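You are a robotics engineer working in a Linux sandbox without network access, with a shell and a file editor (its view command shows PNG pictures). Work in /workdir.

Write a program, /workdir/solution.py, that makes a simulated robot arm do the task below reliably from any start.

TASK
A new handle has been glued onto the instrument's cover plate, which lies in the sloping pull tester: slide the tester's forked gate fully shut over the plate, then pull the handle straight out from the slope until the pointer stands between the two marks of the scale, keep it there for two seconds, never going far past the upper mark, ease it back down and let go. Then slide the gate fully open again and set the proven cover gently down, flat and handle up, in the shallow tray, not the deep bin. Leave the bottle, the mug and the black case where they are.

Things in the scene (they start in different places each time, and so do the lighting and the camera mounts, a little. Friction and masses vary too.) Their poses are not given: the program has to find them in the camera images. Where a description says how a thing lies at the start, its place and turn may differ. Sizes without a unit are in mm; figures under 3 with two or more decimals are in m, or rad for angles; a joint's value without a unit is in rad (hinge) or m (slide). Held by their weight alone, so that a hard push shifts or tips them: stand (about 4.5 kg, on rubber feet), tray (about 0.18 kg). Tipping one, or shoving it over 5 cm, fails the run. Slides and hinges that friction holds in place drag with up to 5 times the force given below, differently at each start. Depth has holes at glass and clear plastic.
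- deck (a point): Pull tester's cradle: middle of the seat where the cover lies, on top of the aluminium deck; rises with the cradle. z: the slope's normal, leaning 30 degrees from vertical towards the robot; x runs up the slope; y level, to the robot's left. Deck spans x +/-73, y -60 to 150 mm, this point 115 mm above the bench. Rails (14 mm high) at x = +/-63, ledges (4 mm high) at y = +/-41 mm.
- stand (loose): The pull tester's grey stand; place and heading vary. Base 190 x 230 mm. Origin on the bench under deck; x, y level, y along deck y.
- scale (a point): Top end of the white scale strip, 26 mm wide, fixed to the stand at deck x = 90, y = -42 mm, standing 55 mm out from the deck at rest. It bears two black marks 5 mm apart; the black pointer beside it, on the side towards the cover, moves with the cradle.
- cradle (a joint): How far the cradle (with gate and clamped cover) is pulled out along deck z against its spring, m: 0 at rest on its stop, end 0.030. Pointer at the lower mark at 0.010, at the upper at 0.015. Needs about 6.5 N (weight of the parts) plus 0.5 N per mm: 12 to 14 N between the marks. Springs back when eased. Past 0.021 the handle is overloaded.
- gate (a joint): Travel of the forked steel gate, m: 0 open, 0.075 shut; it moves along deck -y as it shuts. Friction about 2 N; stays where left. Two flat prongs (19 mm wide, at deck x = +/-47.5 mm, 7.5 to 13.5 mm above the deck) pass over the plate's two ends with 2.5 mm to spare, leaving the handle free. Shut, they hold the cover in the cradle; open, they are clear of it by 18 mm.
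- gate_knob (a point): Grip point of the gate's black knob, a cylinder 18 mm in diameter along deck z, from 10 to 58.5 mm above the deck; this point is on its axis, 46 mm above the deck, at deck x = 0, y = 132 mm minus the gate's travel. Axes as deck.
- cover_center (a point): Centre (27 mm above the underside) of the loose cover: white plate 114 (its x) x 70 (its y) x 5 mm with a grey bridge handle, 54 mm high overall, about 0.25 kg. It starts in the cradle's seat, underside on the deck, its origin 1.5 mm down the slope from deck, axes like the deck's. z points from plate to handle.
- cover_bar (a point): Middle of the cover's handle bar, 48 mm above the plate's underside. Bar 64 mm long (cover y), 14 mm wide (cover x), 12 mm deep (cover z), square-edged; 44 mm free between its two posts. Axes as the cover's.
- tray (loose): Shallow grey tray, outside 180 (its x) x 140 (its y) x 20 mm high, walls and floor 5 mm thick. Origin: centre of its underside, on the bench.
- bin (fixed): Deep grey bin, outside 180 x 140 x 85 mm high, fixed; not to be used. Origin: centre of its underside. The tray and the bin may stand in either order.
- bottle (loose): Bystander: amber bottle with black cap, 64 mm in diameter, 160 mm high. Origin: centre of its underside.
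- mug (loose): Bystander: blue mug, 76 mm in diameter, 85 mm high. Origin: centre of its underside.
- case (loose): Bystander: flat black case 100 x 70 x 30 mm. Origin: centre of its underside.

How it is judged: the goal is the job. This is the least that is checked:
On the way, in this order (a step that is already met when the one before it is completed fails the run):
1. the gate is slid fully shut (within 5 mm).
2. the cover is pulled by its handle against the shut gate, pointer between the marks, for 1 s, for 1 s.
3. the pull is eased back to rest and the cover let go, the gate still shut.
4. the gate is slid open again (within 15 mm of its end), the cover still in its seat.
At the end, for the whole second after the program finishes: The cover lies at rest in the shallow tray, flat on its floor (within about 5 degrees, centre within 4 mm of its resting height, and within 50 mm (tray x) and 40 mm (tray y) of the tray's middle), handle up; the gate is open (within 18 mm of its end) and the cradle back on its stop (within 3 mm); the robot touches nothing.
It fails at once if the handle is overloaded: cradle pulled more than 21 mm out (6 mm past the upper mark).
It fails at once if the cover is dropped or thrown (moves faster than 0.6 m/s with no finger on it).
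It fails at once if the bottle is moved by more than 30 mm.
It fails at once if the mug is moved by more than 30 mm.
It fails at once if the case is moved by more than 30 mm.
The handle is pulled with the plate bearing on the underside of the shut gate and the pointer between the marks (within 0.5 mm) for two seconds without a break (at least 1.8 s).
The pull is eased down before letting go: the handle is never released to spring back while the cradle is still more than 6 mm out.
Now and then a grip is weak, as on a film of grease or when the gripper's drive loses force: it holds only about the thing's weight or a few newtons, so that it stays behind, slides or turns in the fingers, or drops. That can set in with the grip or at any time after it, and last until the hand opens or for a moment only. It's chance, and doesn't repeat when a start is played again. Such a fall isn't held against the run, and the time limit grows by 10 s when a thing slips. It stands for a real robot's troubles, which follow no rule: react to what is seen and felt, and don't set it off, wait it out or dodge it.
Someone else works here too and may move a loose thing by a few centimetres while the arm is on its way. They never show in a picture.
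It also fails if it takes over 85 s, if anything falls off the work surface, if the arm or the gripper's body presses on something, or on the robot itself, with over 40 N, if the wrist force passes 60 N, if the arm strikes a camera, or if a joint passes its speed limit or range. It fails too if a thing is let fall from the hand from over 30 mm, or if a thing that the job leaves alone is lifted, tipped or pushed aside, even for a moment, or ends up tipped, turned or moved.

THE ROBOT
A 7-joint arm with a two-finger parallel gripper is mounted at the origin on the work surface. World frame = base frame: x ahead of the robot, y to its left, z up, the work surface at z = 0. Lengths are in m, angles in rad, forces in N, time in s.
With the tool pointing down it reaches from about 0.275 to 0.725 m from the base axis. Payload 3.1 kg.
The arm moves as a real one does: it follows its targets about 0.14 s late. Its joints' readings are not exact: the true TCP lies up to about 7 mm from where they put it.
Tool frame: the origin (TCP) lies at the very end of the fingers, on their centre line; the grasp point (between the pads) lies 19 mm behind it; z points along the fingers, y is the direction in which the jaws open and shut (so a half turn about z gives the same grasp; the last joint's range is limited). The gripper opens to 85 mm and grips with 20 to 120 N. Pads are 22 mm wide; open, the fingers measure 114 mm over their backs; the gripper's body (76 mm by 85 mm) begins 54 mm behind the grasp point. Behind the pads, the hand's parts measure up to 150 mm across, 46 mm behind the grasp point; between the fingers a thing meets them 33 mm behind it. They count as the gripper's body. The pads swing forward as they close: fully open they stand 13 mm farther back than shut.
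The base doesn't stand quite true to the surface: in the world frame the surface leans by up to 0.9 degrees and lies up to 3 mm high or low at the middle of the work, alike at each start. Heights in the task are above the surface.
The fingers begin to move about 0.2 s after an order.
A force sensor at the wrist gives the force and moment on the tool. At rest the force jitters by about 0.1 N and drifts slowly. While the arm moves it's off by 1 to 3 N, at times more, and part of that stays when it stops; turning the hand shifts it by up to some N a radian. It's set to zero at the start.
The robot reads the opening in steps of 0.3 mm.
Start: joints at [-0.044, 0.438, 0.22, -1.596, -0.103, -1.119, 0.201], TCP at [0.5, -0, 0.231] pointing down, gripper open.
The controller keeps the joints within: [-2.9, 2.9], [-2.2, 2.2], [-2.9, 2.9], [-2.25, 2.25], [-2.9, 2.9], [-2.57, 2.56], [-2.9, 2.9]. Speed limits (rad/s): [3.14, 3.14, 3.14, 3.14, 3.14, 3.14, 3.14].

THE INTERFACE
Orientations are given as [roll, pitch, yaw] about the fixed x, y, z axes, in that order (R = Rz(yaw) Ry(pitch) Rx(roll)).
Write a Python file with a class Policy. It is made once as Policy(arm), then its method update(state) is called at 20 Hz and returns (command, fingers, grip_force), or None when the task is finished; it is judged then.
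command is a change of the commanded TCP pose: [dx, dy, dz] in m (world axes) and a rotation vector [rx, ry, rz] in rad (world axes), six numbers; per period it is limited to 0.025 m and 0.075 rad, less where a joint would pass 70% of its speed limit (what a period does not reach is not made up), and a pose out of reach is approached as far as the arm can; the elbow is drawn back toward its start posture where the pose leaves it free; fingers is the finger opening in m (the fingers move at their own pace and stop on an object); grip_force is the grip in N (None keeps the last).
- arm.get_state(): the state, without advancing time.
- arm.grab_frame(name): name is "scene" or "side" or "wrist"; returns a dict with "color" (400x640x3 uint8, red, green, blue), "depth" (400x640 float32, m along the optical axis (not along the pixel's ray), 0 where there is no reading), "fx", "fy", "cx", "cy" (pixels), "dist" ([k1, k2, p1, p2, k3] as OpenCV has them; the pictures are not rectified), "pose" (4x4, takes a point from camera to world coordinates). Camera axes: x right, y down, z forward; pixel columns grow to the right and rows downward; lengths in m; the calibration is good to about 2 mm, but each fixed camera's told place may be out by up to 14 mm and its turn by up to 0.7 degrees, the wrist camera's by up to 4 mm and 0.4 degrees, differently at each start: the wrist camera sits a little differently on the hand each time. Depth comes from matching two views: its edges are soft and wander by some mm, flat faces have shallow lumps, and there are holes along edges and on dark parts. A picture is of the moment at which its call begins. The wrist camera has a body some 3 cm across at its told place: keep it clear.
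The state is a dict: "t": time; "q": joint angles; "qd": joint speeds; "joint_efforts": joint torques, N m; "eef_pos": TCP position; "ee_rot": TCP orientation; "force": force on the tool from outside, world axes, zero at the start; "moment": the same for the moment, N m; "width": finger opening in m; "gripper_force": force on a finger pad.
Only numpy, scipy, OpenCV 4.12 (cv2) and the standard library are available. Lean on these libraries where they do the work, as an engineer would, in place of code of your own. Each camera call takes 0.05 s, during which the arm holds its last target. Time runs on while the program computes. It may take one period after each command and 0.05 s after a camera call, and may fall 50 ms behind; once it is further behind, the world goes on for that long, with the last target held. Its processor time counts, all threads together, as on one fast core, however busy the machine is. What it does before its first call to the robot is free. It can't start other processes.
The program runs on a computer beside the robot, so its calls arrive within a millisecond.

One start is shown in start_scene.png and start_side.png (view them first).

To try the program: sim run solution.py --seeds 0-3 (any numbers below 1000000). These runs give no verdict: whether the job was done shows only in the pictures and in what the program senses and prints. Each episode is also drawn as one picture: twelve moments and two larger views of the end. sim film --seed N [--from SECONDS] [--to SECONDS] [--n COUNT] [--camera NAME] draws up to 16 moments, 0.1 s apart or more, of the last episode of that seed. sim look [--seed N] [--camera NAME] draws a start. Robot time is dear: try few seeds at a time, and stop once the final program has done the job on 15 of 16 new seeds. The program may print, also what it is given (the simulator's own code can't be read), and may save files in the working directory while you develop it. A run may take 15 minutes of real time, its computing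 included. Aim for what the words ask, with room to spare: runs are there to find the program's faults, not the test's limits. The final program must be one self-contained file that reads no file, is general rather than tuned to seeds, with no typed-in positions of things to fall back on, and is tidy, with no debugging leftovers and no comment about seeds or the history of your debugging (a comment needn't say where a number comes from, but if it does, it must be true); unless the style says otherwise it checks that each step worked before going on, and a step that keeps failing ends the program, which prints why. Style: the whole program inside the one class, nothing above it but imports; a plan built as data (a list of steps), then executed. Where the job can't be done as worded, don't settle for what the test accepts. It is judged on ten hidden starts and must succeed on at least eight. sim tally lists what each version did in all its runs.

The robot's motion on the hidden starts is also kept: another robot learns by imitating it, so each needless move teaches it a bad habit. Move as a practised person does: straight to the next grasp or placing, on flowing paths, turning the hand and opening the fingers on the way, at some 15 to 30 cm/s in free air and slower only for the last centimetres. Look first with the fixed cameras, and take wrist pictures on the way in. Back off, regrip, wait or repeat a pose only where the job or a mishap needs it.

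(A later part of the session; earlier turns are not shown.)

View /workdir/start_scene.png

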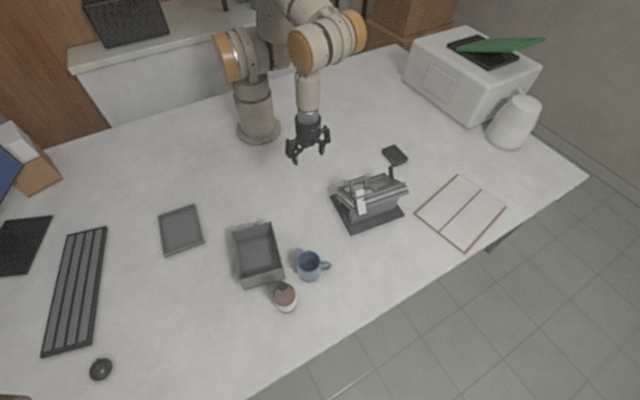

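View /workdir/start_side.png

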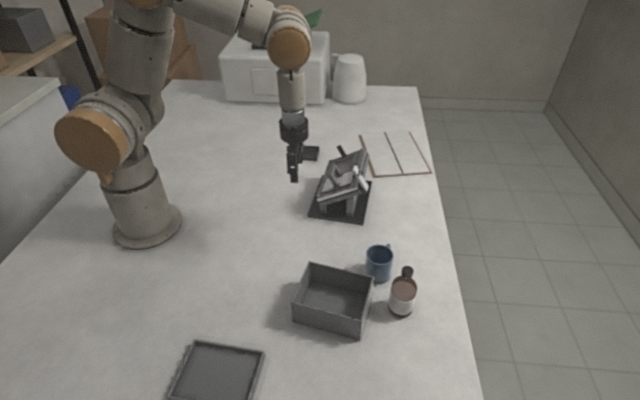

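```bash
cd /workdir; cat > ed.py <<'E'
class Ed:
    def __init__(s,f='/workdir/solution.py'): s.f=f; s.s=open(f).read()
    def rep(s,a,b):
        assert s.s.count(a)==1,(s.s.count(a),a)
        s.s=s.s.replace(a,b)
    def span(s,a,b,new):
        i=s.s.index(a);j=s.s.index(b,i);s.s=s.s[:i]+new+s.s[j:]
    def save(s): open(s.f,'w').write(s.s)
E
python3 - <<'E'
from ed import Ed
e=Ed()
e.rep('''        return np.r_[shift, turn], self.fingers''','''        self.trail = self.trail[-9:] + [np.r_[self.now(), self.trail[-1][1:] + np.r_[shift, turn]]]
        return np.r_[shift, turn], self.fingers''')
e.rep('''        self.fingers = 0.085
''','''        self.trail = [np.zeros(7)]
        self.fingers = 0.085
''')
e.rep('''    PERIOD = 0.05
''','''    PERIOD, LAG = 0.05, 0.14
''')
e.span('        began, relief =','    def wait(','''        clock, last, relief = 0.0, self.now() - self.PERIOD, np.zeros(3)
        looking = False
        while True:
            if looking:
                look()
            if stop and stop():
                return False
            # A picture costs one period: lead by half a period before it to even out the pause.
            looking = look is not None and self.now() - self.seen_at > 0.24
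            ease = np.clip((2.0 - np.abs(self.state["qd"]).max()) / 0.8, 0.3, 1.0)
            clock, last = clock + ease * min(self.now() - last, 2 * self.PERIOD), self.now()
            moment = clock + looking * ease * self.PERIOD / 2
            poses = route()
            change = np.array([origin] + [pose[1] for pose in poses]) - controls
            controls += 0.4 * change
            final = self.matrix(0.4 * self.rotvec(poses[-1][0] @ final.T)) @ final
            if guided:
                relief += self.give(self.deck[0].T[guided])
            missed = 0.0 if guided else self.make_up()
            place = np.array([np.interp(moment, times, column) for column in (basis @ controls).T])
            turned = np.interp(moment, times, share) * self.rotvec(final @ rotation.T)
            self.target = (self.matrix(turned) @ rotation, place + relief)
            yield
            if moment >= times[-1] and max(missed, np.abs(change[-1]).max()) < 0.0015:
                return True
            if clock > times[-1] + 1.0:
                return False

    def make_up(self):
        """Notice motion that the controller cut short, so that it is commanded again."""
        trail = np.array(self.trail)
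        due = np.array([np.interp(self.now() - self.LAG, trail[:, 0] + self.PERIOD / 2, column)
                        for column in trail[:, 1:].T])
        pending = trail[-1, 1:] - due
        rotation, position = self.tool()
        errors = (self.sent[1] - pending[:3] - position,
                  self.rotvec(self.matrix(-pending[3:]) @ self.sent[0] @ rotation.T))
        shift, turn = (error - self.limit(error, slack + 0.25 * np.linalg.norm(moving))
                       for error, slack, moving in zip(errors, (0.001, 0.004), (pending[:3], pending[3:])))
        self.sent = (self.matrix(-0.2 * turn) @ self.sent[0], self.sent[1] - 0.2 * shift)
        self.trail[-1] = self.trail[-1].copy()
        return np.linalg.norm(shift)

''')
e.rep("        self.trail[-1] = self.trail[-1].copy()\n","")
e.s=e.s.replace('yielding=()','guided=None').replace('yielding=','guided=')
e.rep('''speed=0.025, creep=0.01,
                                 stop''','''speed=0.025, creep=0.01, guided=[0, 1],
                                 stop''')
e.rep('speed=0.012, stop','speed=0.012, guided=[1], stop')
e.rep('1.15 * steps','1.0 * steps')
e.save()
E
time ./go.sh 1-1; python3 ana.py 1 0 30 1
```

```text
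seed 1: ran (27.07 s, 0.23 s of it while the program computed)
  peaks (forces smoothed over 0.04 s; joint_speed as a share of its limit): {'wrist_N': 49.85, 'joint_speed': 0.57}
  printed:
      > 0.00 find the tester and the tray
      > 0.25 shut the gate
      > 4.45 pull the handle, hold it and ease it back
    9.7 s, pull the handle, hold it and ease it back: the cradle did not return to its stop
      > 9.70 pull the handle, hold it and ease it back
    15.2 s, pull the handle, hold it and ease it back: the cradle did not return to its stop
      > 15.15 pull the handle, hold it and ease it back
    20.4 s, pull the handle, hold it and ease it back: the cradle did not return to its stop
      > 20.45 pull the handle, hold it and ease it back
    25.6 s, pull the handle, hold it and ease it back: the cradle did not return to its stop
    Stopped: could not pull the handle, hold it and ease it back in 4 attempts (the cradle did not return to its stop).
seed 1 drawn, picture: /workdir/pics/film_27_1.png
1 run
0.00 cmd[  54.9 -138.0  108.6] pos[  55.5 -141.1  108.4] rerr 0.4 F[0.0 0.0 0.0] w85.3/48 g0 cpu740
     DECK 0.25 True 0.89 [1.1 3.6 0.3] [ 0.3  0.3 -0.5] travel 3.0 lift 0.54
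     TRAY 0.25 0.62 (array([582.5, -67.5,  -6.0]), array([0.6, 0.4, 0.0]))
0.35 cmd[  53.1 -128.9  109.3] pos[  55.5 -141.2  108.5] rerr 1.8 F[0.0 0.2 0.2] w85.3/48 g0 cpu2
0.40 cmd[  51.7 -121.6  109.8] pos[  55.6 -141.2  108.6] rerr 3.1 F[ 0.2 -0.1 -0.2] w85.3/48 g0 cpu0
0.45 cmd[  50.0 -112.6  110.4] pos[  56.4 -140.6  108.8] rerr 4.2 F[ 0.3 -1.6  0.3] w85.3/48 g0 cpu2
0.50 cmd[ 46.8 -96.0 111.4] pos[  56.9 -136.1  109.1] rerr 6.9 F[ 1.1 -0.4  0.6] w85.3/48 g0 cpu2
0.55 cmd[ 43.5 -79.1 112.4] pos[  55.9 -128.5  109.5] rerr10.0 F[1.9 1.1 0.4] w79.8/48 g0 cpu54
     DECK 0.60 True 0.91 [1.0 3.7 0.3] [ 0.2  0.1 -0.5] travel 3.4 lift 0.44
0.65 cmd[ 41.4 -68.8 113.0] pos[  51.5 -108.5  111.0] rerr 9.4 F[-1.7  1.4 -1.1] w66.2/48 g0 cpu2
0.70 cmd[ 39.5 -58.9 113.5] pos[ 50.5 -99.2 111.8] rerr10.2 F[ 0.9 -0.4 -1.3] w59.1/48 g0 cpu2
0.75 cmd[ 37.7 -49.4 113.9] pos[ 48.3 -89.5 112.1] rerr10.4 F[-1.3 -0.7 -3.0] w51.7/48 g0 cpu0
0.80 cmd[ 35.9 -40.3 114.3] pos[ 46.8 -77.6 112.9] rerr10.5 F[ 0.3 -0.2  0.6] w48.0/48 g0 cpu0
0.85 cmd[ 33.3 -26.9 114.8] pos[ 44.2 -66.7 113.7] rerr11.9 F[-1.4 -0.3  0.1] w48.0/48 g0 cpu0
0.90 cmd[ 30.6 -14.0 115.2] pos[ 42.0 -56.6 114.4] rerr13.3 F[-0.2  0.5  0.1] w48.0/48 g0 cpu58
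     DECK 0.95 True 0.92 [0.1 3.4 0.1] [ 0.2  0.3 -0.4] travel 3.5 lift 0.56
1.00 cmd[ 28.9  -5.5 115.4] pos[ 38.0 -36.2 115.7] rerr10.5 F[-0.8  1.1  1.6] w48.0/48 g0 cpu2
1.05 cmd[ 27.1   3.0 115.6] pos[ 36.8 -28.8 116.2] rerr10.7 F[ 0.3 -0.7  2.0] w48.0/48 g0 cpu0
1.10 cmd[ 25.5  10.9 115.7] pos[ 35.4 -21.0 116.0] rerr10.4 F[-2.0 -0.8  0.2] w48.0/48 g0 cpu0
1.15 cmd[ 24.1  18.1 115.8] pos[ 34.3 -11.4 116.2] rerr 9.8 F[-1.6  0.1 -0.6] w48.0/48 g0 cpu0
1.20 cmd[ 22.0  28.5 115.9] pos[ 31.8  -2.8 116.5] rerr10.4 F[-0.9 -0.3 -0.4] w48.0/48 g0 cpu0
1.25 cmd[ 20.3  35.3 115.7] pos[ 29.6   6.1 116.8] rerr 9.8 F[-0.1  0.1  0.3] w48.0/48 g0 cpu63
     DECK 1.30 True 0.95 [-0.5  2.7 -0.3] [ 0.2  0.1 -0.2] travel 2.3 lift 0.72
1.35 cmd[ 18.3  44.0 115.5] pos[ 25.6  23.5 117.3] rerr 7.5 F[-1.2  1.9  0.7] w48.0/48 g0 cpu2
1.40 cmd[ 16.4  52.8 115.3] pos[ 24.3  28.8 117.5] rerr 8.4 F[ 0.4 -0.1 -0.1] w48.0/48 g0 cpu0
1.45 cmd[ 15.2  58.2 115.1] pos[ 23.7  33.9 117.1] rerr 7.8 F[ 0.6 -0.5 -1.6] w48.0/48 g0 cpu2
1.50 cmd[ 14.6  60.9 115.0] pos[ 23.6  40.9 116.8] rerr 6.0 F[ 0.5 -0.5 -0.1] w48.0/48 g0 cpu1
1.55 cmd[ 13.2  67.7 114.7] pos[ 21.3  48.3 116.7] rerr 5.9 F[-0.2  1.0 -0.1] w48.0/48 g0 cpu0
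1.60 cmd[ 10.5  79.4 113.8] pos[ 18.8  55.0 117.2] rerr 7.9 F[-2.4  2.7 -1.1] w48.0/48 g0 cpu57
     DECK 1.65 True 0.96 [-1.0  0.8 -0.4] [-0.0  0.0 -0.1] travel 1.9 lift 0.82
1.70 cmd[  8.3  89.0 112.9] pos[ 18.0  66.3 118.7] rerr 7.6 F[-2.0  1.4  0.5] w48.0/48 g0 cpu2
1.75 cmd[  6.7  96.3 111.9] pos[ 18.0  69.7 118.5] rerr 8.0 F[-0.3 -1.0  0.2] w48.0/48 g0 cpu2
1.80 cmd[  5.9  99.9 111.4] pos[ 17.5  74.8 117.9] rerr 7.0 F[-0.3  0.6  1.6] w48.0/48 g0 cpu0
1.85 cmd[  5.1 103.2 110.8] pos[ 16.6  81.1 117.0] rerr 6.0 F[2.5 0.3 2.0] w48.0/48 g0 cpu2
1.90 cmd[  2.6 115.6 108.1] pos[ 13.5  87.4 115.7] rerr 7.6 F[0.2 0.7 0.6] w48.0/48 g0 cpu0
1.95 cmd[  0.3 126.7 102.9] pos[ 10.9  93.0 114.6] rerr 9.2 F[ 0.1  0.8 -1.1] w48.0/48 g0 cpu63
     DECK 2.00 True 0.95 [-0.8 -0.1 -0.5] [-0.1 -0.0 -0.1] travel 2.3 lift 0.82
2.05 cmd[ -0.5 130.2  91.8] pos[  6.6 106.5 111.6] rerr 8.6 F[-1.1  3.0  0.1] w48.0/48 g0 cpu0
2.10 cmd[ -0.5 130.0  79.7] pos[  4.3 110.7 109.8] rerr 9.0 F[ 0.6 -1.4  0.8] w48.0/48 g0 cpu2
2.15 cmd[ -0.5 129.9  67.6] pos[  1.9 117.1 106.1] rerr 8.4 F[-1.2  1.5  1.2] w48.0/48 g0 cpu0
2.20 cmd[ -0.5 129.8  57.1] pos[  1.3 124.1  98.6] rerr 6.5 F[ 0.6  2.3 -0.6] w48.0/48 g0 cpu0
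2.25 cmd[ -0.5 129.8  44.6] pos[ -0.2 128.1  88.3] rerr 4.6 F[ 0.6  1.2 -0.8] w48.0/48 g0 cpu0
2.30 cmd[ -0.4 129.1  35.9] pos[ -1.8 130.3  76.4] rerr 3.4 F[ 0.6  1.6 -0.6] w48.0/48 g0 cpu60
     DECK 2.35 True 0.98 [-0.5 -1.8 -0.4] [-0.1 -0.1 -0.1] travel 2.2 lift 0.82
2.40 cmd[ -0.4 128.7  31.7] pos[ -3.0 130.6  55.0] rerr 2.0 F[ 0.4  0.1 -0.6] w48.0/48 g0 cpu3
2.45 cmd[ -0.4 128.4  28.5] pos[ -3.0 129.6  48.0] rerr 1.6 F[-1.3 -1.0  0.0] w48.0/48 g0 cpu2
2.50 cmd[ -0.4 128.3  26.7] pos[ -1.9 129.6  42.0] rerr 1.0 F[ 0.7  1.1 -0.2] w48.0/48 g0 cpu0
2.55 cmd[ -0.4 128.2  26.4] pos[ -1.7 128.8  36.3] rerr 0.7 F[-1.0  0.3 -1.1] w48.0/48 g0 cpu2
2.60 cmd[ -0.4 128.2  26.4] pos[ -1.3 128.3  31.9] rerr 0.4 F[-0.4  1.0 -0.2] w48.0/0 g0 cpu0
2.65 cmd[ -0.4 128.2  26.4] pos[ -1.5 127.4  28.5] rerr 0.3 F[ 0.0  0.5 -0.2] w48.0/0 g0 cpu0
2.70 cmd[ -0.4 128.2  26.4] pos[ -1.7 126.3  26.6] rerr 0.2 F[-0.5 -0.2  0.0] w48.0/0 g0 cpu0
2.75 cmd[ -0.4 128.2  26.4] pos[ -1.7 125.6  25.8] rerr 0.2 F[-0.4  0.0 -0.0] w48.0/0 g0 cpu0
2.80 cmd[ -0.4 128.2  26.4] pos[ -1.5 125.3  25.5] rerr 0.2 F[-0.7  0.2  0.2] w48.0/0 g0 cpu0
2.85 cmd[ -0.4 128.2  26.4] pos[ -1.2 125.3  25.4] rerr 0.1 F[-0.3  0.3 -0.1] w42.2/0 g0 cpu0
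2.90 cmd[ -0.4 128.2  26.4] pos[ -1.0 125.5  25.2] rerr 0.1 F[-0.9  0.5 -0.1] w34.8/0 g0 cpu0
2.95 cmd[ -0.4 128.2  26.4] pos[ -0.8 125.7  25.0] rerr 0.0 F[-0.9  0.4  0.1] w27.1/0 g0 cpu0
3.00 cmd[ -0.4 128.2  26.4] pos[ -0.6 125.8  24.8] rerr 0.1 F[-0.7 -0.9  1.3] w19.7/0 g2 cpu1
3.05 cmd[ -0.4 128.2  26.4] pos[  0.4 125.9  25.0] rerr 0.2 F[1.5 2.0 9.1] w16.3/0 g68 cpu0
3.10 cmd[ -0.4 126.9  26.6] pos[  0.4 125.9  24.9] rerr 0.2 F[ 1.5  2.1 14.8] w16.3/0 g68 cpu1
3.15 cmd[ -0.4 123.9  26.8] pos[  0.4 125.9  24.9] rerr 0.2 F[ 1.9  1.5 12.6] w16.3/0 g68 cpu1
3.20 cmd[ -0.4 119.2  27.2] pos[  0.4 125.9  24.8] rerr 0.2 F[ 1.8  3.0 18.3] w16.3/0 g69 cpu0
3.25 cmd[ -0.4 113.3  27.6] pos[  0.5 125.8  24.6] rerr 0.2 F[ 0.6  7.4 27.5] w16.3/0 g70 cpu0
3.30 cmd[ -0.4 107.3  28.2] pos[  0.6 125.3  24.3] rerr 0.3 F[-2.6 10.6 48.9] w16.3/0 g72 cpu1
3.35 cmd[ -0.4 101.3  28.7] pos[  0.6 122.4  24.2] rerr 0.3 F[-4.8 10.0 51.8] w16.3/0 g73 cpu0
3.40 cmd[-0.5 95.3 29.2] pos[  0.6 117.7  24.4] rerr 0.4 F[-2.9  9.4 44.0] w16.3/0 g72 cpu0
3.45 cmd[-0.5 89.3 29.7] pos[  0.5 112.0  24.6] rerr 0.3 F[-1.3 10.1 32.6] w16.3/0 g71 cpu0
3.50 cmd[-0.5 83.3 30.0] pos[  0.4 106.0  24.9] rerr 0.3 F[-0.8  9.9 20.8] w16.3/0 g69 cpu0
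3.55 cmd[-0.5 77.3 30.2] pos[  0.3 100.0  25.1] rerr 0.3 F[ 0.1 10.0 10.6] w16.3/0 g68 cpu2
3.60 cmd[-0.5 71.6 30.2] pos[ 0.3 94.1 25.3] rerr 0.2 F[0.2 9.2 1.2] w16.3/0 g68 cpu0
3.65 cmd[-0.5 67.2 30.2] pos[ 0.2 88.2 25.4] rerr 0.2 F[ 0.5  9.5 -5.5] w16.0/0 g68 cpu0
3.70 cmd[-0.5 63.7 30.1] pos[ 0.2 82.3 25.5] rerr 0.2 F[ 0.5  9.1 -8.0] w16.0/0 g68 cpu2
3.75 cmd[-0.5 61.0 30.0] pos[ 0.2 76.3 25.7] rerr 0.2 F[ 2.5  9.1 -8.1] w16.0/0 g68 cpu0
3.80 cmd[-0.5 58.9 29.9] pos[ 0.1 71.0 25.7] rerr 0.2 F[ 1.7  8.7 -7.5] w16.0/0 g68 cpu0
3.85 cmd[-0.5 57.3 29.8] pos[ 0.1 66.5 25.7] rerr 0.2 F[ 1.1  9.2 -7.9] w16.0/0 g68 cpu0
3.90 cmd[-0.5 56.0 29.7] pos[ 0.1 63.0 25.7] rerr 0.2 F[ 0.3  9.1 -6.7] w16.0/0 g68 cpu0
3.95 cmd[-0.5 55.4 29.7] pos[ 0.1 60.3 25.6] rerr 0.2 F[-0.4  8.8 -4.7] w16.0/0 g68 cpu0
4.00 cmd[-0.5 55.4 29.7] pos[ 0.1 58.1 25.6] rerr 0.2 F[ 0.1  9.3 -2.3] w16.0/0 g69 cpu0
4.05 cmd[-0.5 55.4 29.7] pos[ 0.1 56.4 25.5] rerr 0.2 F[ 0.4  9.5 -0.4] w16.0/0 g69 cpu0
4.10 cmd[-0.5 55.4 29.7] pos[ 0.1 55.3 25.5] rerr 0.2 F[-0.6  9.1 -0.0] w16.0/0 g69 cpu0
4.15 cmd[-0.5 55.4 29.7] pos[ 0.1 54.8 25.5] rerr 0.2 F[0.1 8.9 0.3] w16.0/48 g69 cpu0
4.20 cmd[-0.5 55.4 29.7] pos[ 0.1 54.6 25.5] rerr 0.2 F[ 0.5  9.0 -0.2] w16.0/48 g69 cpu60
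     DECK 4.25 True 0.97 [-0.0 -0.9 -0.1] [-0.1 -0.0 -0.1] travel 74.8 lift 0.69
4.30 cmd[-0.5 55.4 29.7] pos[ 0.1 54.5 25.6] rerr 0.2 F[ 2.4  9.3 -2.3] w16.0/48 g69 cpu0
4.35 cmd[-0.5 55.4 29.7] pos[ 0.1 54.5 25.6] rerr 0.3 F[ 3.2  9.5 -3.0] w16.0/48 g69 cpu1
4.40 cmd[-0.5 55.4 29.7] pos[-1.6 52.7 25.7] rerr 0.3 F[1.0 1.2 1.2] w22.2/48 g0 cpu0
4.45 cmd[-0.5 54.2 29.6] pos[-3.4 50.5 25.9] rerr 0.5 F[-1.7 -1.7  0.3] w29.6/48 g0 cpu4
4.50 cmd[-0.6 49.1 29.4] pos[-3.2 50.9 26.0] rerr 0.5 F[0.2 0.9 0.3] w37.0/48 g0 cpu0
4.55 cmd[-0.8 40.1 28.9] pos[-3.4 50.3 26.4] rerr 0.5 F[-0.5 -0.4  0.0] w44.4/48 g0 cpu65
     DECK 4.60 True 0.98 [ 0.1 -1.2 -0.1] [-0.0 -0.1 -0.2] travel 74.5 lift 0.67
4.65 cmd[-0.9 31.9 28.5] pos[-1.4 49.0 27.2] rerr 0.3 F[ 0.4 -1.0  0.3] w48.0/48 g0 cpu3
4.70 cmd[-1.1 22.8 28.1] pos[-0.0 47.8 27.4] rerr 0.3 F[-0.7  0.9 -0.2] w48.0/48 g0 cpu2
4.75 cmd[-1.2 15.4 27.7] pos[ 0.3 43.6 27.2] rerr 0.3 F[1.2 2.1 0.3] w48.0/48 g0 cpu2
4.80 cmd[-1.3  9.5 27.4] pos[-0.8 35.9 27.0] rerr 0.3 F[-0.5  0.4  0.6] w48.0/48 g0 cpu2
4.85 cmd[-1.4  3.1 27.1] pos[-1.1 27.6 26.7] rerr 0.3 F[ 0.6  0.4 -0.0] w48.0/48 g0 cpu0
4.90 cmd[-1.5 -0.2 26.9] pos[-1.5 19.1 26.5] rerr 0.3 F[-0.9 -0.3  0.3] w48.0/48 g0 cpu66
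     DECK 4.95 True 0.98 [0.0 0.0 0.0] [0.0 0.0 0.0] travel 75.1 lift 0.46
5.00 cmd[-1.5 -0.4 26.9] pos[-1.3  5.1 26.2] rerr 0.5 F[-0.8 -2.1  1.2] w48.0/48 g0 cpu2
5.05 cmd[-1.5 -0.4 26.9] pos[-1.2  1.3 26.1] rerr 0.5 F[-1.5  0.1  0.5] w48.0/0 g0 cpu0
5.10 cmd[-1.5 -0.4 26.9] pos[-0.4 -1.5 26.0] rerr 0.4 F[ 0.0  0.3 -0.2] w48.0/0 g0 cpu0
5.15 cmd[-1.5 -0.4 26.9] pos[-0.1 -3.2 26.0] rerr 0.4 F[-0.1 -0.6  0.5] w48.0/0 g0 cpu0
5.20 cmd[-1.5 -0.4 26.9] pos[ 0.2 -3.4 25.9] rerr 0.3 F[0.1 0.5 0.2] w48.0/0 g0 cpu2
5.25 cmd[-1.5 -0.4 26.9] pos[-0.2 -3.4 25.9] rerr 0.3 F[-0.7  0.5 -0.2] w48.0/0 g0 cpu0
5.30 cmd[-1.5 -0.4 26.9] pos[-0.5 -3.0 25.9] rerr 0.2 F[-0.4  0.2  0.2] w42.2/0 g0 cpu0
5.35 cmd[-1.5 -0.4 26.9] pos[-0.7 -2.6 25.8] rerr 0.2 F[-0.4  0.2  0.1] w34.8/0 g0 cpu1
5.40 cmd[-1.5 -0.4 26.9] pos[-1.1 -2.4 25.8] rerr 0.1 F[-0.4  0.1  0.2] w27.1/0 g0 cpu0
5.45 cmd[-1.5 -0.4 26.9] pos[-2.0 -2.5 25.9] rerr 0.1 F[-0.6  0.0  0.1] w19.7/0 g0 cpu0
5.50 cmd[-1.5 -0.4 26.9] pos[-2.0 -2.6 26.0] rerr 0.1 F[ 1.4  2.3 14.8] w12.9/0 g67 cpu0
5.55 cmd[-1.5 -0.4 27.9] pos[-2.1 -2.6 26.1] rerr 0.1 F[3.1 0.5 2.5] w12.9/0 g69 cpu2
5.60 cmd[-1.4 -0.4 29.1] pos[-2.1 -2.6 26.1] rerr 0.1 F[3.8 1.4 0.8] w12.9/0 g68 cpu0
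5.65 cmd[-1.4 -0.4 30.4] pos[-2.2 -2.7 26.2] rerr 0.1 F[5.2 1.9 0.4] w12.9/0 g68 cpu0
5.70 cmd[-1.3 -0.4 31.6] pos[-2.5 -2.7 26.6] rerr 0.1 F[ 5.3  1.4 -2.1] w12.9/0 g68 cpu1
5.75 cmd[-1.3 -0.4 32.9] pos[-2.8 -2.7 27.2] rerr 0.1 F[ 5.5  1.0 -4.3] w12.6/0 g68 cpu0
5.80 cmd[-1.2 -0.4 34.1] pos[-2.7 -2.7 28.1] rerr 0.1 F[ 6.2 -0.3 -7.0] w12.6/0 g68 cpu0
5.85 cmd[-1.1 -0.4 35.4] pos[-2.5 -2.8 29.0] rerr 0.1 F[ 5.7  1.9 -7.8] w12.6/0 g68 cpu2
5.90 cmd[-1.0 -0.4 36.6] pos[-2.3 -3.1 30.1] rerr 0.2 F[ 5.3  2.6 -8.2] w12.6/0 g68 cpu0
5.95 cmd[-1.0 -0.4 37.9] pos[-2.3 -3.3 31.4] rerr 0.2 F[ 4.9  2.8 -8.9] w12.6/0 g68 cpu2
6.00 cmd[-0.9 -0.4 39.1] pos[-2.3 -3.4 32.6] rerr 0.2 F[ 4.7  2.0 -8.5] w12.6/0 g68 cpu0
6.05 cmd[-0.9 -0.4 40.2] pos[-2.3 -3.4 33.9] rerr 0.2 F[ 5.8  2.0 -9.8] w12.6/0 g68 cpu0
6.10 cmd[-0.8 -0.4 41.0] pos[-2.3 -3.4 35.1] rerr 0.2 F[  5.4   2.6 -10.4] w12.6/0 g68 cpu0
6.15 cmd[-0.8 -0.4 41.6] pos[-2.3 -3.4 36.3] rerr 0.2 F[  5.1   2.5 -11.3] w12.6/0 g68 cpu0
6.20 cmd[-0.7 -0.4 41.9] pos[-2.3 -3.4 37.5] rerr 0.2 F[  4.8   2.9 -11.3] w12.6/0 g68 cpu2
6.25 cmd[-0.7 -0.4 41.9] pos[-2.3 -3.4 38.4] rerr 0.2 F[  4.9   2.8 -11.6] w12.6/0 g68 cpu58
     DECK 6.30 True 0.88 [-0.0  0.4 11.7] [1.7 0.0 0.1] travel 74.1 lift 10.73
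6.35 cmd[-0.7 -0.4 41.4] pos[-2.3 -3.4 39.7] rerr 0.2 F[  3.8   2.0 -12.6] w12.6/0 g68 cpu62
     DECK 6.40 True 0.93 [-0.1  0.0 12.0] [0.8 0.0 0.0] travel 74.1 lift 11.81
6.45 cmd[-0.7 -0.4 40.9] pos[-2.3 -3.4 40.0] rerr 0.2 F[  4.3   2.0 -12.7] w12.6/0 g68 cpu66
     DECK 6.50 True 0.91 [-0.3  0.0 12.2] [ 0.6 -0.1  0.4] travel 73.9 lift 12.40
6.55 cmd[-0.7 -0.4 40.5] pos[-2.3 -3.4 40.0] rerr 0.2 F[  4.2   2.1 -12.7] w12.6/0 g68 cpu63
     DECK 6.60 True 0.92 [ 0.0  0.1 12.8] [ 1.2 -0.1  0.2] travel 74.5 lift 12.62
6.65 cmd[-0.7 -0.4 40.5] pos[-2.3 -3.4 40.0] rerr 0.2 F[  3.7   2.1 -12.7] w12.6/0 g68 cpu63
     DECK 6.70 True 0.92 [-0.1  0.1 12.5] [ 1.0 -0.3  0.1] travel 74.2 lift 12.63
6.75 cmd[-0.7 -0.4 40.5] pos[-2.3 -3.4 40.0] rerr 0.2 F[  3.6   2.0 -12.7] w12.6/0 g68 cpu64
     DECK 6.80 True 0.93 [-0.1  0.1 12.7] [ 1.0 -0.2  0.1] travel 74.2 lift 12.98
6.85 cmd[-0.7 -0.4 40.0] pos[-2.3 -3.4 40.0] rerr 0.2 F[  3.2   1.9 -12.6] w12.6/0 g68 cpu59
     DECK 6.90 True 0.91 [-0.1  0.5 13.0] [ 1.4 -0.5  0.1] travel 74.3 lift 13.18
6.95 cmd[-0.7 -0.4 40.0] pos[-2.2 -3.4 40.0] rerr 0.2 F[  2.9   1.9 -12.8] w12.6/0 g68 cpu56
     DECK 7.00 True 0.92 [ 0.0  0.4 12.9] [ 1.5 -0.1 -0.1] travel 74.4 lift 12.37
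7.05 cmd[-0.7 -0.4 40.0] pos[-2.2 -3.4 40.0] rerr 0.2 F[  2.6   1.5 -12.9] w12.6/0 g68 cpu57
     DECK 7.10 True 0.92 [ 0.1  0.4 13.1] [ 1.7 -0.1 -0.3] travel 74.3 lift 12.59
7.15 cmd[-0.7 -0.4 40.0] pos[-2.2 -3.4 40.0] rerr 0.2 F[  2.7   0.3 -12.5] w12.6/0 g68 cpu60
     DECK 7.20 True 0.92 [ 0.1  0.2 12.8] [ 1.2 -0.3  0.0] travel 74.1 lift 12.84
7.25 cmd[-0.7 -0.4 40.0] pos[-2.2 -3.3 40.0] rerr 0.2 F[  2.3  -0.1 -12.5] w12.6/0 g68 cpu38
     DECK 7.30 True 0.93 [-0.1  0.3 12.7] [ 1.3 -0.1  0.1] travel 74.1 lift 12.23
7.35 cmd[-0.7 -0.4 40.0] pos[-2.2 -3.3 39.9] rerr 0.2 F[  2.0  -0.6 -12.5] w12.6/0 g68 cpu63
     DECK 7.40 True 0.92 [ 0.1  0.1 12.6] [ 1.1 -0.2 -0.0] travel 73.8 lift 12.62
7.45 cmd[-0.7 -0.4 40.0] pos[-2.2 -3.3 39.9] rerr 0.2 F[  2.7  -0.8 -12.7] w12.6/0 g68 cpu61
     DECK 7.50 True 0.92 [ 0.0  0.2 13.0] [1.5 0.0 0.0] travel 74.2 lift 12.19
7.55 cmd[-0.7 -0.4 40.0] pos[-2.2 -3.3 39.9] rerr 0.2 F[  2.6  -1.0 -12.6] w12.6/0 g68 cpu64
     DECK 7.60 True 0.92 [-0.1  0.3 13.0] [1.6 0.1 0.2] travel 74.4 lift 12.13
7.65 cmd[-0.7 -0.4 40.0] pos[-2.2 -3.3 39.9] rerr 0.2 F[  2.7  -1.2 -12.6] w12.6/0 g68 cpu64
     DECK 7.70 True 0.91 [-0.1  0.0 12.0] [ 0.4 -0.0  0.1] travel 74.4 lift 12.19
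7.75 cmd[-0.7 -0.4 40.0] pos[-2.2 -3.3 39.9] rerr 0.2 F[  2.8  -1.6 -12.4] w12.6/0 g68 cpu55
     DECK 7.80 True 0.93 [-0.1  0.3 12.6] [ 1.4 -0.1  0.0] travel 74.3 lift 12.32
7.85 cmd[-0.7 -0.4 40.0] pos[-2.2 -3.3 39.9] rerr 0.2 F[  2.8  -1.4 -12.4] w12.6/0 g68 cpu62
     DECK 7.90 True 0.94 [ 0.0  0.3 13.0] [ 1.6  0.0 -0.1] travel 74.4 lift 12.16
< truncated lines 172-357 >
....8 41.1] rerr 0.5 F[  2.9  -2.3 -12.5] w12.6/0 g68 cpu57
     DECK 17.25 True 0.92 [-0.1  0.5 11.6] [ 0.6 -0.1 -0.1] travel 74.2 lift 11.97
17.30 cmd[-1.3  0.5 42.0] pos[-2.3  0.8 41.1] rerr 0.5 F[  2.6  -1.7 -12.3] w12.6/0 g68 cpu66
     DECK 17.35 True 0.93 [ 0.1  0.6 12.2] [ 1.1 -0.2  0.0] travel 74.7 lift 12.02
17.40 cmd[-1.3  0.5 42.0] pos[-2.3  0.8 41.1] rerr 0.5 F[  2.9  -2.0 -12.2] w12.6/0 g68 cpu63
     DECK 17.45 True 0.93 [ 0.0  0.7 12.5] [ 1.7 -0.2 -0.0] travel 74.3 lift 11.97
17.50 cmd[-1.3  0.5 42.0] pos[-2.3  0.8 41.1] rerr 0.5 F[  2.9  -2.0 -12.5] w12.6/0 g68 cpu65
     DECK 17.55 True 0.92 [-0.3  0.5 12.5] [1.6 0.1 0.2] travel 74.2 lift 11.64
17.60 cmd[-1.3  0.5 42.0] pos[-2.3  0.8 41.1] rerr 0.5 F[  3.0  -2.1 -12.3] w12.6/0 g68 cpu61
     DECK 17.65 True 0.93 [-0.1  0.6 12.4] [1.3 0.0 0.0] travel 74.6 lift 11.83
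17.70 cmd[-1.3  0.5 42.0] pos[-2.3  0.8 41.1] rerr 0.5 F[  3.0  -1.9 -12.5] w12.6/0 g68 cpu63
     DECK 17.75 True 0.94 [-0.2  0.3 11.6] [ 0.5 -0.0  0.1] travel 74.7 lift 11.86
17.80 cmd[-1.3  0.5 42.0] pos[-2.3  0.8 41.1] rerr 0.5 F[  2.6  -1.9 -12.3] w12.6/0 g68 cpu60
     DECK 17.85 True 0.91 [-0.1  0.6 12.3] [ 1.2  0.0 -0.1] travel 74.5 lift 11.92
17.90 cmd[-1.3  0.5 42.0] pos[-2.3  0.8 41.1] rerr 0.5 F[  2.8  -1.9 -12.6] w12.6/0 g68 cpu61
     DECK 17.95 True 0.92 [-0.0  0.4 12.2] [ 1.2 -0.2 -0.2] travel 74.7 lift 12.10
18.00 cmd[-1.3  0.5 42.0] pos[-2.3  0.8 41.1] rerr 0.5 F[  3.1  -1.8 -12.2] w12.6/0 g68 cpu64
     DECK 18.05 True 0.94 [-0.0  0.7 12.1] [ 1.0 -0.0 -0.2] travel 75.4 lift 11.98
18.10 cmd[-1.3  0.5 41.6] pos[-2.3  0.8 41.1] rerr 0.5 F[  3.1  -2.0 -12.4] w12.6/0 g68 cpu62
     DECK 18.15 True 0.93 [-0.1  0.6 12.2] [ 1.2 -0.3  0.0] travel 74.3 lift 12.61
18.20 cmd[-1.3  0.5 41.6] pos[-2.3  0.8 41.1] rerr 0.5 F[  2.9  -1.9 -12.3] w12.6/0 g68 cpu60
     DECK 18.25 True 0.93 [-0.1  0.5 12.1] [ 1.2 -0.4  0.0] travel 74.5 lift 12.58
18.30 cmd[-1.3  0.5 41.6] pos[-2.3  0.8 41.1] rerr 0.5 F[  2.9  -1.9 -12.4] w12.6/0 g68 cpu60
     DECK 18.35 True 0.92 [-0.1  0.5 12.2] [ 1.2 -0.3  0.0] travel 74.9 lift 12.37
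18.40 cmd[-1.3  0.5 41.6] pos[-2.3  0.8 41.1] rerr 0.5 F[  3.0  -2.0 -12.6] w12.6/0 g68 cpu59
     DECK 18.45 True 0.94 [-0.2  0.3 12.1] [ 0.9 -0.2  0.1] travel 74.0 lift 12.23
18.50 cmd[-1.3  0.5 41.6] pos[-2.3  0.8 41.1] rerr 0.5 F[  2.9  -2.0 -12.2] w12.6/0 g68 cpu56
     DECK 18.55 True 0.93 [-0.1  0.3 12.0] [ 0.9  0.1 -0.0] travel 74.6 lift 11.71
18.60 cmd[-1.3  0.5 41.6] pos[-2.3  0.8 41.1] rerr 0.5 F[  2.7  -1.8 -12.3] w12.6/0 g68 cpu46
     DECK 18.65 True 0.94 [-0.1  0.5 11.9] [ 0.9 -0.0  0.0] travel 74.5 lift 11.85
18.70 cmd[-1.3  0.5 41.6] pos[-2.3  0.8 41.1] rerr 0.5 F[  3.0  -1.8 -12.4] w12.6/0 g68 cpu67
     DECK 18.75 True 0.94 [-0.1  0.7 12.2] [ 1.1  0.1 -0.0] travel 75.2 lift 11.81
18.80 cmd[-1.3  0.5 41.6] pos[-2.3  0.8 41.1] rerr 0.5 F[  2.8  -2.1 -12.4] w12.6/0 g68 cpu38
     DECK 18.85 True 0.94 [-0.1  0.4 12.1] [ 0.6  0.2 -0.0] travel 74.5 lift 11.79
18.90 cmd[-1.3  0.5 41.6] pos[-2.3  0.8 41.1] rerr 0.5 F[  3.0  -2.0 -12.2] w12.6/0 g68 cpu59
     DECK 18.95 True 0.93 [-0.2  0.4 12.1] [1.1 0.0 0.2] travel 74.7 lift 11.63
19.00 cmd[-1.3  0.5 41.6] pos[-2.3  0.8 41.1] rerr 0.5 F[  2.9  -2.0 -12.4] w12.6/0 g68 cpu60
     DECK 19.05 True 0.93 [ 0.2  0.6 12.5] [ 1.3  0.1 -0.3] travel 74.9 lift 11.62
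19.10 cmd[-1.3  0.5 41.6] pos[-2.3  0.8 41.1] rerr 0.5 F[  3.0  -1.7 -12.4] w12.6/0 g68 cpu49
     DECK 19.15 True 0.93 [ 0.1  0.5 12.1] [ 1.0 -0.2 -0.2] travel 74.6 lift 12.03
19.20 cmd[-1.3  0.5 40.7] pos[-2.3  0.8 41.1] rerr 0.5 F[  2.9  -2.0 -12.3] w12.6/0 g68 cpu46
     DECK 19.25 True 0.94 [ 0.2  0.6 12.0] [ 1.0 -0.2 -0.2] travel 74.5 lift 12.14
19.30 cmd[-1.3  0.5 39.4] pos[-2.3  0.8 41.1] rerr 0.5 F[  2.7  -2.0 -12.3] w12.6/0 g68 cpu0
19.35 cmd[-1.3  0.5 38.2] pos[-2.3  0.8 41.1] rerr 0.5 F[  2.8  -1.8 -12.4] w12.6/0 g68 cpu0
19.40 cmd[-1.3  0.5 36.9] pos[-2.3  0.8 41.1] rerr 0.5 F[  3.1  -2.9 -12.3] w12.6/0 g68 cpu0
19.45 cmd[-1.3  0.5 35.7] pos[-2.3  1.3 40.9] rerr 0.5 F[  3.4  -3.8 -11.4] w12.6/0 g68 cpu1
19.50 cmd[-1.2  0.5 34.4] pos[-2.2  2.2 40.2] rerr 0.4 F[  2.8  -2.4 -11.3] w12.6/0 g68 cpu0
19.55 cmd[-1.2  0.5 33.2] pos[-2.2  2.7 39.5] rerr 0.3 F[  0.6  -2.4 -11.3] w12.6/0 g68 cpu0
19.60 cmd[-1.2  0.5 31.9] pos[-2.1  3.1 38.4] rerr 0.3 F[  0.1  -2.1 -10.1] w12.6/0 g68 cpu0
19.65 cmd[-1.2  0.5 30.7] pos[-2.1  3.2 37.2] rerr 0.3 F[-0.4 -1.8 -9.8] w12.6/0 g68 cpu2
19.70 cmd[-1.2  0.5 29.5] pos[-2.1  3.2 36.0] rerr 0.3 F[-0.8 -2.3 -8.7] w12.6/0 g68 cpu1
19.75 cmd[-1.2  0.5 28.5] pos[-2.1  3.2 34.7] rerr 0.3 F[-0.8 -2.1 -8.7] w12.6/0 g69 cpu1
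19.80 cmd[-1.2  0.5 27.7] pos[-2.0  3.2 33.4] rerr 0.3 F[-0.4 -2.1 -8.3] w12.6/0 g69 cpu0
19.85 cmd[-1.2  0.5 27.1] pos[-2.0  3.3 32.1] rerr 0.3 F[-1.8 -1.1 -7.7] w12.6/0 g69 cpu0
19.90 cmd[-1.2  0.5 27.0] pos[-1.9  3.3 30.7] rerr 0.3 F[-2.3 -0.1 -7.3] w12.6/0 g69 cpu1
19.95 cmd[-1.2  0.5 27.0] pos[-1.7  3.1 29.5] rerr 0.3 F[-2.0  0.3 -2.8] w12.6/0 g69 cpu1
20.00 cmd[-1.2  0.5 27.0] pos[-1.6  2.7 28.6] rerr 0.3 F[-2.1  0.2 -2.9] w12.6/0 g70 cpu0
20.05 cmd[-1.2  0.5 27.0] pos[-1.5  2.3 28.1] rerr 0.3 F[-2.5  0.2 -2.7] w12.6/48 g70 cpu60
     DECK 20.10 True 0.72 [-0.0  1.3  4.6] [ 5.1 -1.0  0.2] travel 74.5 lift 2.98
20.15 cmd[-1.2  0.5 27.0] pos[-1.2  1.7 27.7] rerr 0.3 F[-2.5  0.3 -1.7] w12.6/48 g70 cpu0
20.20 cmd[-1.2  0.5 27.0] pos[-1.1  1.6 27.7] rerr 0.3 F[-2.2  0.7  0.1] w12.6/48 g70 cpu0
20.25 cmd[-1.2  0.5 27.0] pos[-1.0  1.6 27.7] rerr 0.3 F[-2.6  0.6  1.3] w12.6/48 g70 cpu0
20.30 cmd[-1.2  0.5 27.0] pos[-1.0  1.6 27.6] rerr 0.3 F[-3.2  1.0  3.0] w12.6/48 g70 cpu0
20.35 cmd[-1.2  0.5 27.0] pos[-0.2  1.6 27.6] rerr 0.3 F[-0.2  0.1 -0.2] w18.5/48 g0 cpu0
20.40 cmd[-1.2  0.5 27.0] pos[ 0.0  1.5 27.6] rerr 0.3 F[-0.9  0.1  0.1] w25.9/48 g0 cpu0
20.45 cmd[-1.6 -0.2 28.8] pos[-0.1  1.4 27.5] rerr 2.4 F[-0.6  0.3 -0.6] w33.6/48 g0 cpu2
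20.50 cmd[-1.7 -0.4 29.5] pos[-0.1  1.5 27.4] rerr 3.3 F[-0.2 -0.3  0.3] w41.0/48 g0 cpu61
     DECK 20.55 True 0.94 [ 0.2  0.6 -0.1] [-0.1 -0.1 -0.0] travel 74.4 lift 0.76
20.60 cmd[-1.6 -0.0 28.5] pos[-3.4  1.9 25.3] rerr 1.4 F[-1.5 -1.6 -0.6] w48.0/48 g0 cpu0
20.65 cmd[-1.5  0.3 27.8] pos[-5.1  2.4 25.6] rerr 0.6 F[-1.7  1.5 -0.2] w48.0/48 g0 cpu0
20.70 cmd[-1.4  0.4 27.4] pos[-5.0  0.2 26.5] rerr 1.0 F[ 0.6 -1.3  0.4] w48.0/48 g0 cpu2
20.75 cmd[-1.4  0.5 27.2] pos[-4.3 -1.3 27.4] rerr 1.0 F[-1.7  0.5 -0.4] w48.0/48 g0 cpu0
20.80 cmd[-1.4  0.5 27.2] pos[-2.0 -3.1 28.6] rerr 0.6 F[-0.7 -0.9  0.4] w48.0/0 g0 cpu0
20.85 cmd[-1.4  0.5 27.2] pos[-0.2 -4.1 29.0] rerr 0.4 F[-0.4 -1.3  0.3] w48.0/0 g0 cpu0
20.90 cmd[-1.4  0.5 27.2] pos[ 0.1 -2.6 28.5] rerr 0.3 F[-1.2 -0.5 -0.3] w48.0/0 g0 cpu0
20.95 cmd[-1.4  0.5 27.2] pos[-0.0 -1.4 28.2] rerr 0.3 F[-0.5 -0.3 -0.2] w48.0/0 g0 cpu0
21.00 cmd[-1.4  0.5 27.2] pos[-0.7 -0.1 27.9] rerr 0.3 F[-0.4  0.9 -0.1] w48.0/0 g0 cpu0
21.05 cmd[-1.4  0.5 27.2] pos[-1.0  0.4 28.0] rerr 0.3 F[-0.4  0.2 -0.1] w42.2/0 g0 cpu0
21.10 cmd[-1.4  0.5 27.2] pos[-1.0  0.4 28.1] rerr 0.3 F[-0.4 -0.1 -0.0] w34.8/0 g0 cpu0
21.15 cmd[-1.4  0.5 27.2] pos[-0.9  0.3 28.2] rerr 0.3 F[-0.6 -0.2 -0.5] w27.1/0 g0 cpu0
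21.20 cmd[-1.4  0.5 27.2] pos[-0.7  0.2 28.3] rerr 0.3 F[-0.3 -0.0 -0.4] w19.7/0 g0 cpu0
21.25 cmd[-1.4  0.5 27.2] pos[-1.1  0.1 28.4] rerr 0.3 F[-0.6  3.1 20.5] w12.9/0 g64 cpu0
21.30 cmd[-1.4  0.5 28.1] pos[-1.1  0.2 28.4] rerr 0.3 F[-1.3  1.2  8.6] w12.6/0 g69 cpu4
21.35 cmd[-1.4  0.5 29.4] pos[-1.1  0.2 28.5] rerr 0.3 F[-1.5  0.4  3.5] w12.6/0 g69 cpu0
21.40 cmd[-1.4  0.5 30.6] pos[-1.1  0.2 28.5] rerr 0.3 F[-1.1  0.1  1.8] w12.6/0 g68 cpu0
21.45 cmd[-1.4  0.5 31.9] pos[-1.5  0.4 28.6] rerr 0.3 F[-1.7  0.1 -2.7] w12.6/0 g68 cpu1
21.50 cmd[-1.4  0.5 33.1] pos[-1.8  0.5 29.1] rerr 0.3 F[-1.4  0.5 -2.7] w12.6/0 g68 cpu1
21.55 cmd[-1.4  0.5 34.4] pos[-2.0  0.3 29.7] rerr 0.4 F[ 0.2  0.8 -2.7] w12.6/0 g68 cpu0
21.60 cmd[-1.4  0.5 35.6] pos[-2.1  0.2 30.4] rerr 0.5 F[ 0.6 -0.1 -3.5] w12.6/0 g68 cpu0
21.65 cmd[-1.4  0.5 36.9] pos[-2.0  0.2 31.6] rerr 0.5 F[ 1.4 -0.8 -7.9] w12.6/0 g69 cpu0
21.70 cmd[-1.4  0.5 38.1] pos[-2.0  0.2 33.1] rerr 0.4 F[ 1.1 -1.8 -8.2] w12.6/0 g68 cpu1
21.75 cmd[-1.4  0.5 39.4] pos[-2.0  0.2 34.6] rerr 0.4 F[ 0.6 -2.0 -8.9] w12.6/0 g68 cpu0
21.80 cmd[-1.4  0.5 40.4] pos[-2.0  0.2 35.9] rerr 0.4 F[ 1.3 -1.6 -9.7] w12.6/0 g68 cpu1
21.85 cmd[-1.4  0.5 41.3] pos[-2.0  0.2 37.2] rerr 0.4 F[  1.4  -2.0 -10.1] w12.6/0 g68 cpu0
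21.90 cmd[-1.4  0.5 41.9] pos[-2.0  0.2 38.4] rerr 0.4 F[  0.6  -2.1 -10.4] w12.6/0 g68 cpu2
21.95 cmd[-1.4  0.5 42.2] pos[-2.0  0.3 39.6] rerr 0.4 F[  0.3  -2.2 -11.7] w12.6/0 g68 cpu0
22.00 cmd[-1.4  0.5 42.8] pos[-2.0  0.3 40.5] rerr 0.4 F[  0.0  -2.4 -12.1] w12.6/0 g68 cpu62
     DECK 22.05 True 0.90 [ 0.1  1.2 11.1] [ 1.7  0.2 -0.3] travel 75.2 lift 10.06
22.10 cmd[-1.4  0.5 42.8] pos[-2.0  0.3 41.8] rerr 0.4 F[  0.6  -2.3 -12.4] w12.6/0 g68 cpu67
     DECK 22.15 True 0.93 [ 0.1  1.1 11.6] [ 0.8 -0.2 -0.0] travel 75.1 lift 11.95
22.20 cmd[-1.4  0.5 42.8] pos[-2.1  0.3 42.4] rerr 0.4 F[  0.7  -2.6 -12.5] w12.6/0 g68 cpu59
     DECK 22.25 True 0.93 [ 0.0  1.1 12.6] [ 1.3 -0.1 -0.1] travel 75.5 lift 12.42
22.30 cmd[-1.4  0.5 42.8] pos[-2.1  0.3 42.7] rerr 0.4 F[  0.8  -2.4 -12.9] w12.6/0 g68 cpu57
     DECK 22.35 True 0.92 [-0.0  1.0 12.3] [ 0.4 -0.1 -0.2] travel 74.9 lift 12.74
22.40 cmd[-1.4  0.5 42.8] pos[-2.1  0.3 42.7] rerr 0.4 F[  0.6  -2.2 -12.8] w12.6/0 g68 cpu55
     DECK 22.45 True 0.94 [-0.1  1.0 12.7] [0.7 0.2 0.0] travel 75.5 lift 12.36
22.50 cmd[-1.4  0.5 42.8] pos[-2.1  0.3 42.7] rerr 0.4 F[  0.7  -2.3 -12.9] w12.6/0 g68 cpu60
     DECK 22.55 True 0.92 [ 0.1  1.1 12.8] [ 1.2  0.0 -0.2] travel 75.3 lift 12.61
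22.60 cmd[-1.4  0.5 42.8] pos[-2.1  0.3 42.7] rerr 0.4 F[  0.7  -2.2 -12.7] w12.6/0 g68 cpu54
     DECK 22.65 True 0.92 [-0.1  1.0 12.3] [ 0.4 -0.2 -0.0] travel 75.1 lift 12.65
22.70 cmd[-1.4  0.5 42.8] pos[-2.1  0.3 42.7] rerr 0.4 F[  0.6  -2.5 -12.8] w12.6/0 g68 cpu58
     DECK 22.75 True 0.89 [-0.2  0.8 12.1] [ 0.3 -0.2  0.1] travel 75.3 lift 12.70
22.80 cmd[-1.4  0.5 42.8] pos[-2.1  0.3 42.7] rerr 0.4 F[  0.6  -2.2 -12.9] w12.6/0 g68 cpu61
     DECK 22.85 True 0.93 [ 0.1  1.0 12.5] [ 0.7 -0.2 -0.2] travel 75.5 lift 13.00
22.90 cmd[-1.4  0.5 42.8] pos[-2.1  0.3 42.7] rerr 0.4 F[  0.8  -2.3 -12.9] w12.6/0 g68 cpu66
     DECK 22.95 True 0.94 [-0.1  1.0 12.6] [ 0.6 -0.1 -0.1] travel 75.0 lift 12.61
23.00 cmd[-1.4  0.5 42.8] pos[-2.1  0.3 42.7] rerr 0.4 F[  0.6  -2.4 -12.8] w12.6/0 g68 cpu40
     DECK 23.05 True 0.89 [-0.0  1.1 12.1] [ 0.4 -0.1 -0.1] travel 75.3 lift 12.66
23.10 cmd[-1.4  0.5 42.8] pos[-2.1  0.3 42.7] rerr 0.4 F[  0.7  -2.4 -12.9] w12.6/0 g68 cpu66
     DECK 23.15 True 0.92 [-0.2  1.0 12.2] [ 0.5 -0.0  0.0] travel 75.2 lift 12.49
23.20 cmd[-1.4  0.5 42.8] pos[-2.1  0.3 42.7] rerr 0.4 F[  0.8  -2.2 -12.8] w12.6/0 g68 cpu61
     DECK 23.25 True 0.93 [-0.1  1.0 12.5] [ 0.7 -0.1 -0.1] travel 74.7 lift 12.68
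23.30 cmd[-1.4  0.5 42.8] pos[-2.1  0.3 42.7] rerr 0.4 F[  0.7  -2.2 -13.0] w12.6/0 g68 cpu60
     DECK 23.35 True 0.93 [-0.1  1.2 12.7] [ 0.8 -0.0 -0.2] travel 75.1 lift 12.92
23.40 cmd[-1.4  0.5 42.8] pos[-2.1  0.3 42.7] rerr 0.4 F[  0.8  -2.4 -13.0] w12.6/0 g68 cpu56
     DECK 23.45 True 0.92 [-0.1  1.1 12.6] [ 0.7 -0.4  0.0] travel 75.6 lift 13.09
23.50 cmd[-1.4  0.5 42.8] pos[-2.1  0.3 42.7] rerr 0.4 F[  0.5  -2.2 -12.7] w12.6/0 g68 cpu35
     DECK 23.55 True 0.93 [-0.1  1.0 12.2] [ 0.4 -0.4  0.1] travel 75.2 lift 12.90
23.60 cmd[-1.4  0.5 42.8] pos[-2.1  0.3 42.7] rerr 0.4 F[  0.8  -2.4 -12.9] w12.6/0 g68 cpu57
     DECK 23.65 True 0.94 [-0.1  0.9 12.6] [ 0.7 -0.2 -0.0] travel 75.2 lift 13.07
23.70 cmd[-1.4  0.5 42.8] pos[-2.1  0.3 42.7] rerr 0.4 F[  0.6  -2.2 -13.0] w12.6/0 g68 cpu40
     DECK 23.75 True 0.93 [ 0.0  1.1 12.7] [ 0.9 -0.1 -0.2] travel 75.4 lift 12.71
23.80 cmd[-1.4  0.5 42.8] pos[-2.1  0.3 42.7] rerr 0.4 F[  0.8  -2.2 -12.8] w12.6/0 g68 cpu66
     DECK 23.85 True 0.93 [ 0.0  1.3 12.9] [ 1.1 -0.1 -0.1] travel 75.4 lift 12.92
23.90 cmd[-1.4  0.5 42.8] pos[-2.1  0.3 42.7] rerr 0.4 F[  0.8  -2.5 -12.9] w12.6/0 g68 cpu60
     DECK 23.95 True 0.92 [-0.1  1.0 12.3] [ 0.4 -0.1 -0.0] travel 75.1 lift 12.66
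24.00 cmd[-1.4  0.5 42.8] pos[-2.1  0.3 42.7] rerr 0.4 F[  0.9  -2.1 -12.8] w12.6/0 g68 cpu65
     DECK 24.05 True 0.93 [-0.0  1.1 12.5] [ 0.6 -0.1  0.0] travel 75.5 lift 12.99
24.10 cmd[-1.4  0.5 42.8] pos[-2.1  0.3 42.7] rerr 0.4 F[  0.7  -2.5 -12.6] w12.6/0 g68 cpu61
     DECK 24.15 True 0.92 [-0.1  1.1 12.9] [ 1.3 -0.2 -0.1] travel 75.1 lift 12.67
24.20 cmd[-1.4  0.5 42.8] pos[-2.1  0.3 42.7] rerr 0.4 F[  0.9  -2.3 -12.8] w12.6/0 g68 cpu64
     DECK 24.25 True 0.94 [-0.0  1.1 12.6] [ 0.8 -0.3 -0.1] travel 75.5 lift 13.05
24.30 cmd[-1.4  0.5 41.9] pos[-2.1  0.3 42.7] rerr 0.4 F[  1.0  -2.5 -12.7] w12.6/0 g68 cpu63
     DECK 24.35 True 0.94 [ 0.1  1.1 12.7] [ 0.9 -0.1 -0.1] travel 75.7 lift 12.62
24.40 cmd[-1.4  0.5 40.6] pos[-2.1  0.3 42.7] rerr 0.4 F[  0.9  -2.4 -13.1] w12.6/0 g68 cpu0
24.45 cmd[-1.4  0.5 39.4] pos[-2.1  0.3 42.7] rerr 0.4 F[  0.8  -2.3 -12.8] w12.6/0 g68 cpu2
24.50 cmd[-1.4  0.5 38.1] pos[-2.1  0.3 42.7] rerr 0.4 F[  0.8  -2.3 -13.0] w12.6/0 g68 cpu0
24.55 cmd[-1.4  0.5 36.9] pos[-2.1  0.7 42.6] rerr 0.4 F[  0.9  -3.1 -12.7] w12.6/0 g68 cpu0
24.60 cmd[-1.4  0.4 35.6] pos[-2.1  1.6 42.0] rerr 0.3 F[  0.6  -2.3 -12.2] w12.6/0 g68 cpu0
24.65 cmd[-1.4  0.4 34.4] pos[-2.0  2.3 41.3] rerr 0.3 F[ -1.4  -2.8 -12.5] w12.6/0 g68 cpu2
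24.70 cmd[-1.4  0.4 33.1] pos[-1.9  2.3 40.5] rerr 0.2 F[ -2.7  -3.3 -11.2] w12.6/0 g68 cpu0
24.75 cmd[-1.4  0.4 31.9] pos[-1.9  2.3 39.3] rerr 0.2 F[ -3.1  -3.6 -11.8] w12.6/0 g68 cpu0
24.80 cmd[-1.4  0.3 30.6] pos[-1.9  2.4 38.0] rerr 0.2 F[ -3.6  -3.5 -10.6] w12.6/0 g69 cpu0
24.85 cmd[-1.4  0.3 29.6] pos[-1.6  2.4 36.7] rerr 0.2 F[-3.7 -3.8 -9.1] w12.6/0 g69 cpu2
24.90 cmd[-1.4  0.3 28.7] pos[-1.0  2.4 35.2] rerr 0.2 F[-3.6 -3.3 -9.3] w12.6/0 g69 cpu2
24.95 cmd[-1.4  0.3 28.0] pos[-0.7  2.4 33.6] rerr 0.2 F[-3.4 -2.3 -8.5] w12.6/0 g69 cpu0
25.00 cmd[-1.4  0.2 27.7] pos[-0.5  2.3 32.1] rerr 0.2 F[-2.9 -2.1 -7.8] w12.6/0 g69 cpu0
25.05 cmd[-1.4  0.2 27.7] pos[-0.2  2.1 30.9] rerr 0.2 F[-2.8 -0.6 -2.8] w12.6/0 g70 cpu0
25.10 cmd[-1.4  0.2 27.7] pos[ 0.4  1.9 30.0] rerr 0.2 F[-1.0 -0.0 -2.9] w12.6/0 g70 cpu0
25.15 cmd[-1.4  0.2 27.7] pos[ 0.4  1.7 29.4] rerr 0.2 F[-1.5  0.3 -2.9] w12.6/48 g70 cpu63
     DECK 25.20 True 0.72 [0.4 1.2 6.2] [ 6.9 -0.7 -0.4] travel 74.5 lift 2.77
25.25 cmd[-1.4  0.2 27.7] pos[ 0.5  1.3 28.9] rerr 0.2 F[-1.5  0.3 -2.6] w12.6/48 g70 cpu0
25.30 cmd[-1.4  0.2 27.7] pos[ 0.6  1.1 28.9] rerr 0.2 F[-1.7  0.4 -2.4] w12.6/48 g70 cpu0
25.35 cmd[-1.4  0.2 27.7] pos[ 0.6  1.1 28.9] rerr 0.2 F[-1.7  0.1 -2.5] w12.6/48 g70 cpu0
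25.40 cmd[-1.4  0.2 27.7] pos[ 0.3  1.0 28.8] rerr 0.2 F[-1.6  0.4 -2.3] w12.6/48 g70 cpu0
25.45 cmd[-1.4  0.2 27.7] pos[ 0.3  0.9 28.9] rerr 0.2 F[-1.7  0.1 -0.3] w18.5/48 g0 cpu0
25.50 cmd[-1.4  0.2 27.7] pos[ 0.5  0.7 28.9] rerr 0.3 F[-0.2  0.2  0.2] w25.9/48 g0 cpu0
25.55 cmd[-1.4  0.2 27.7] pos[ 0.4  0.7 28.9] rerr 0.3 F[-0.6  0.2 -0.2] w33.6/48 g0 cpu0

real	2m34.731s
user	0m0.116s
sys	0m0.052s
```

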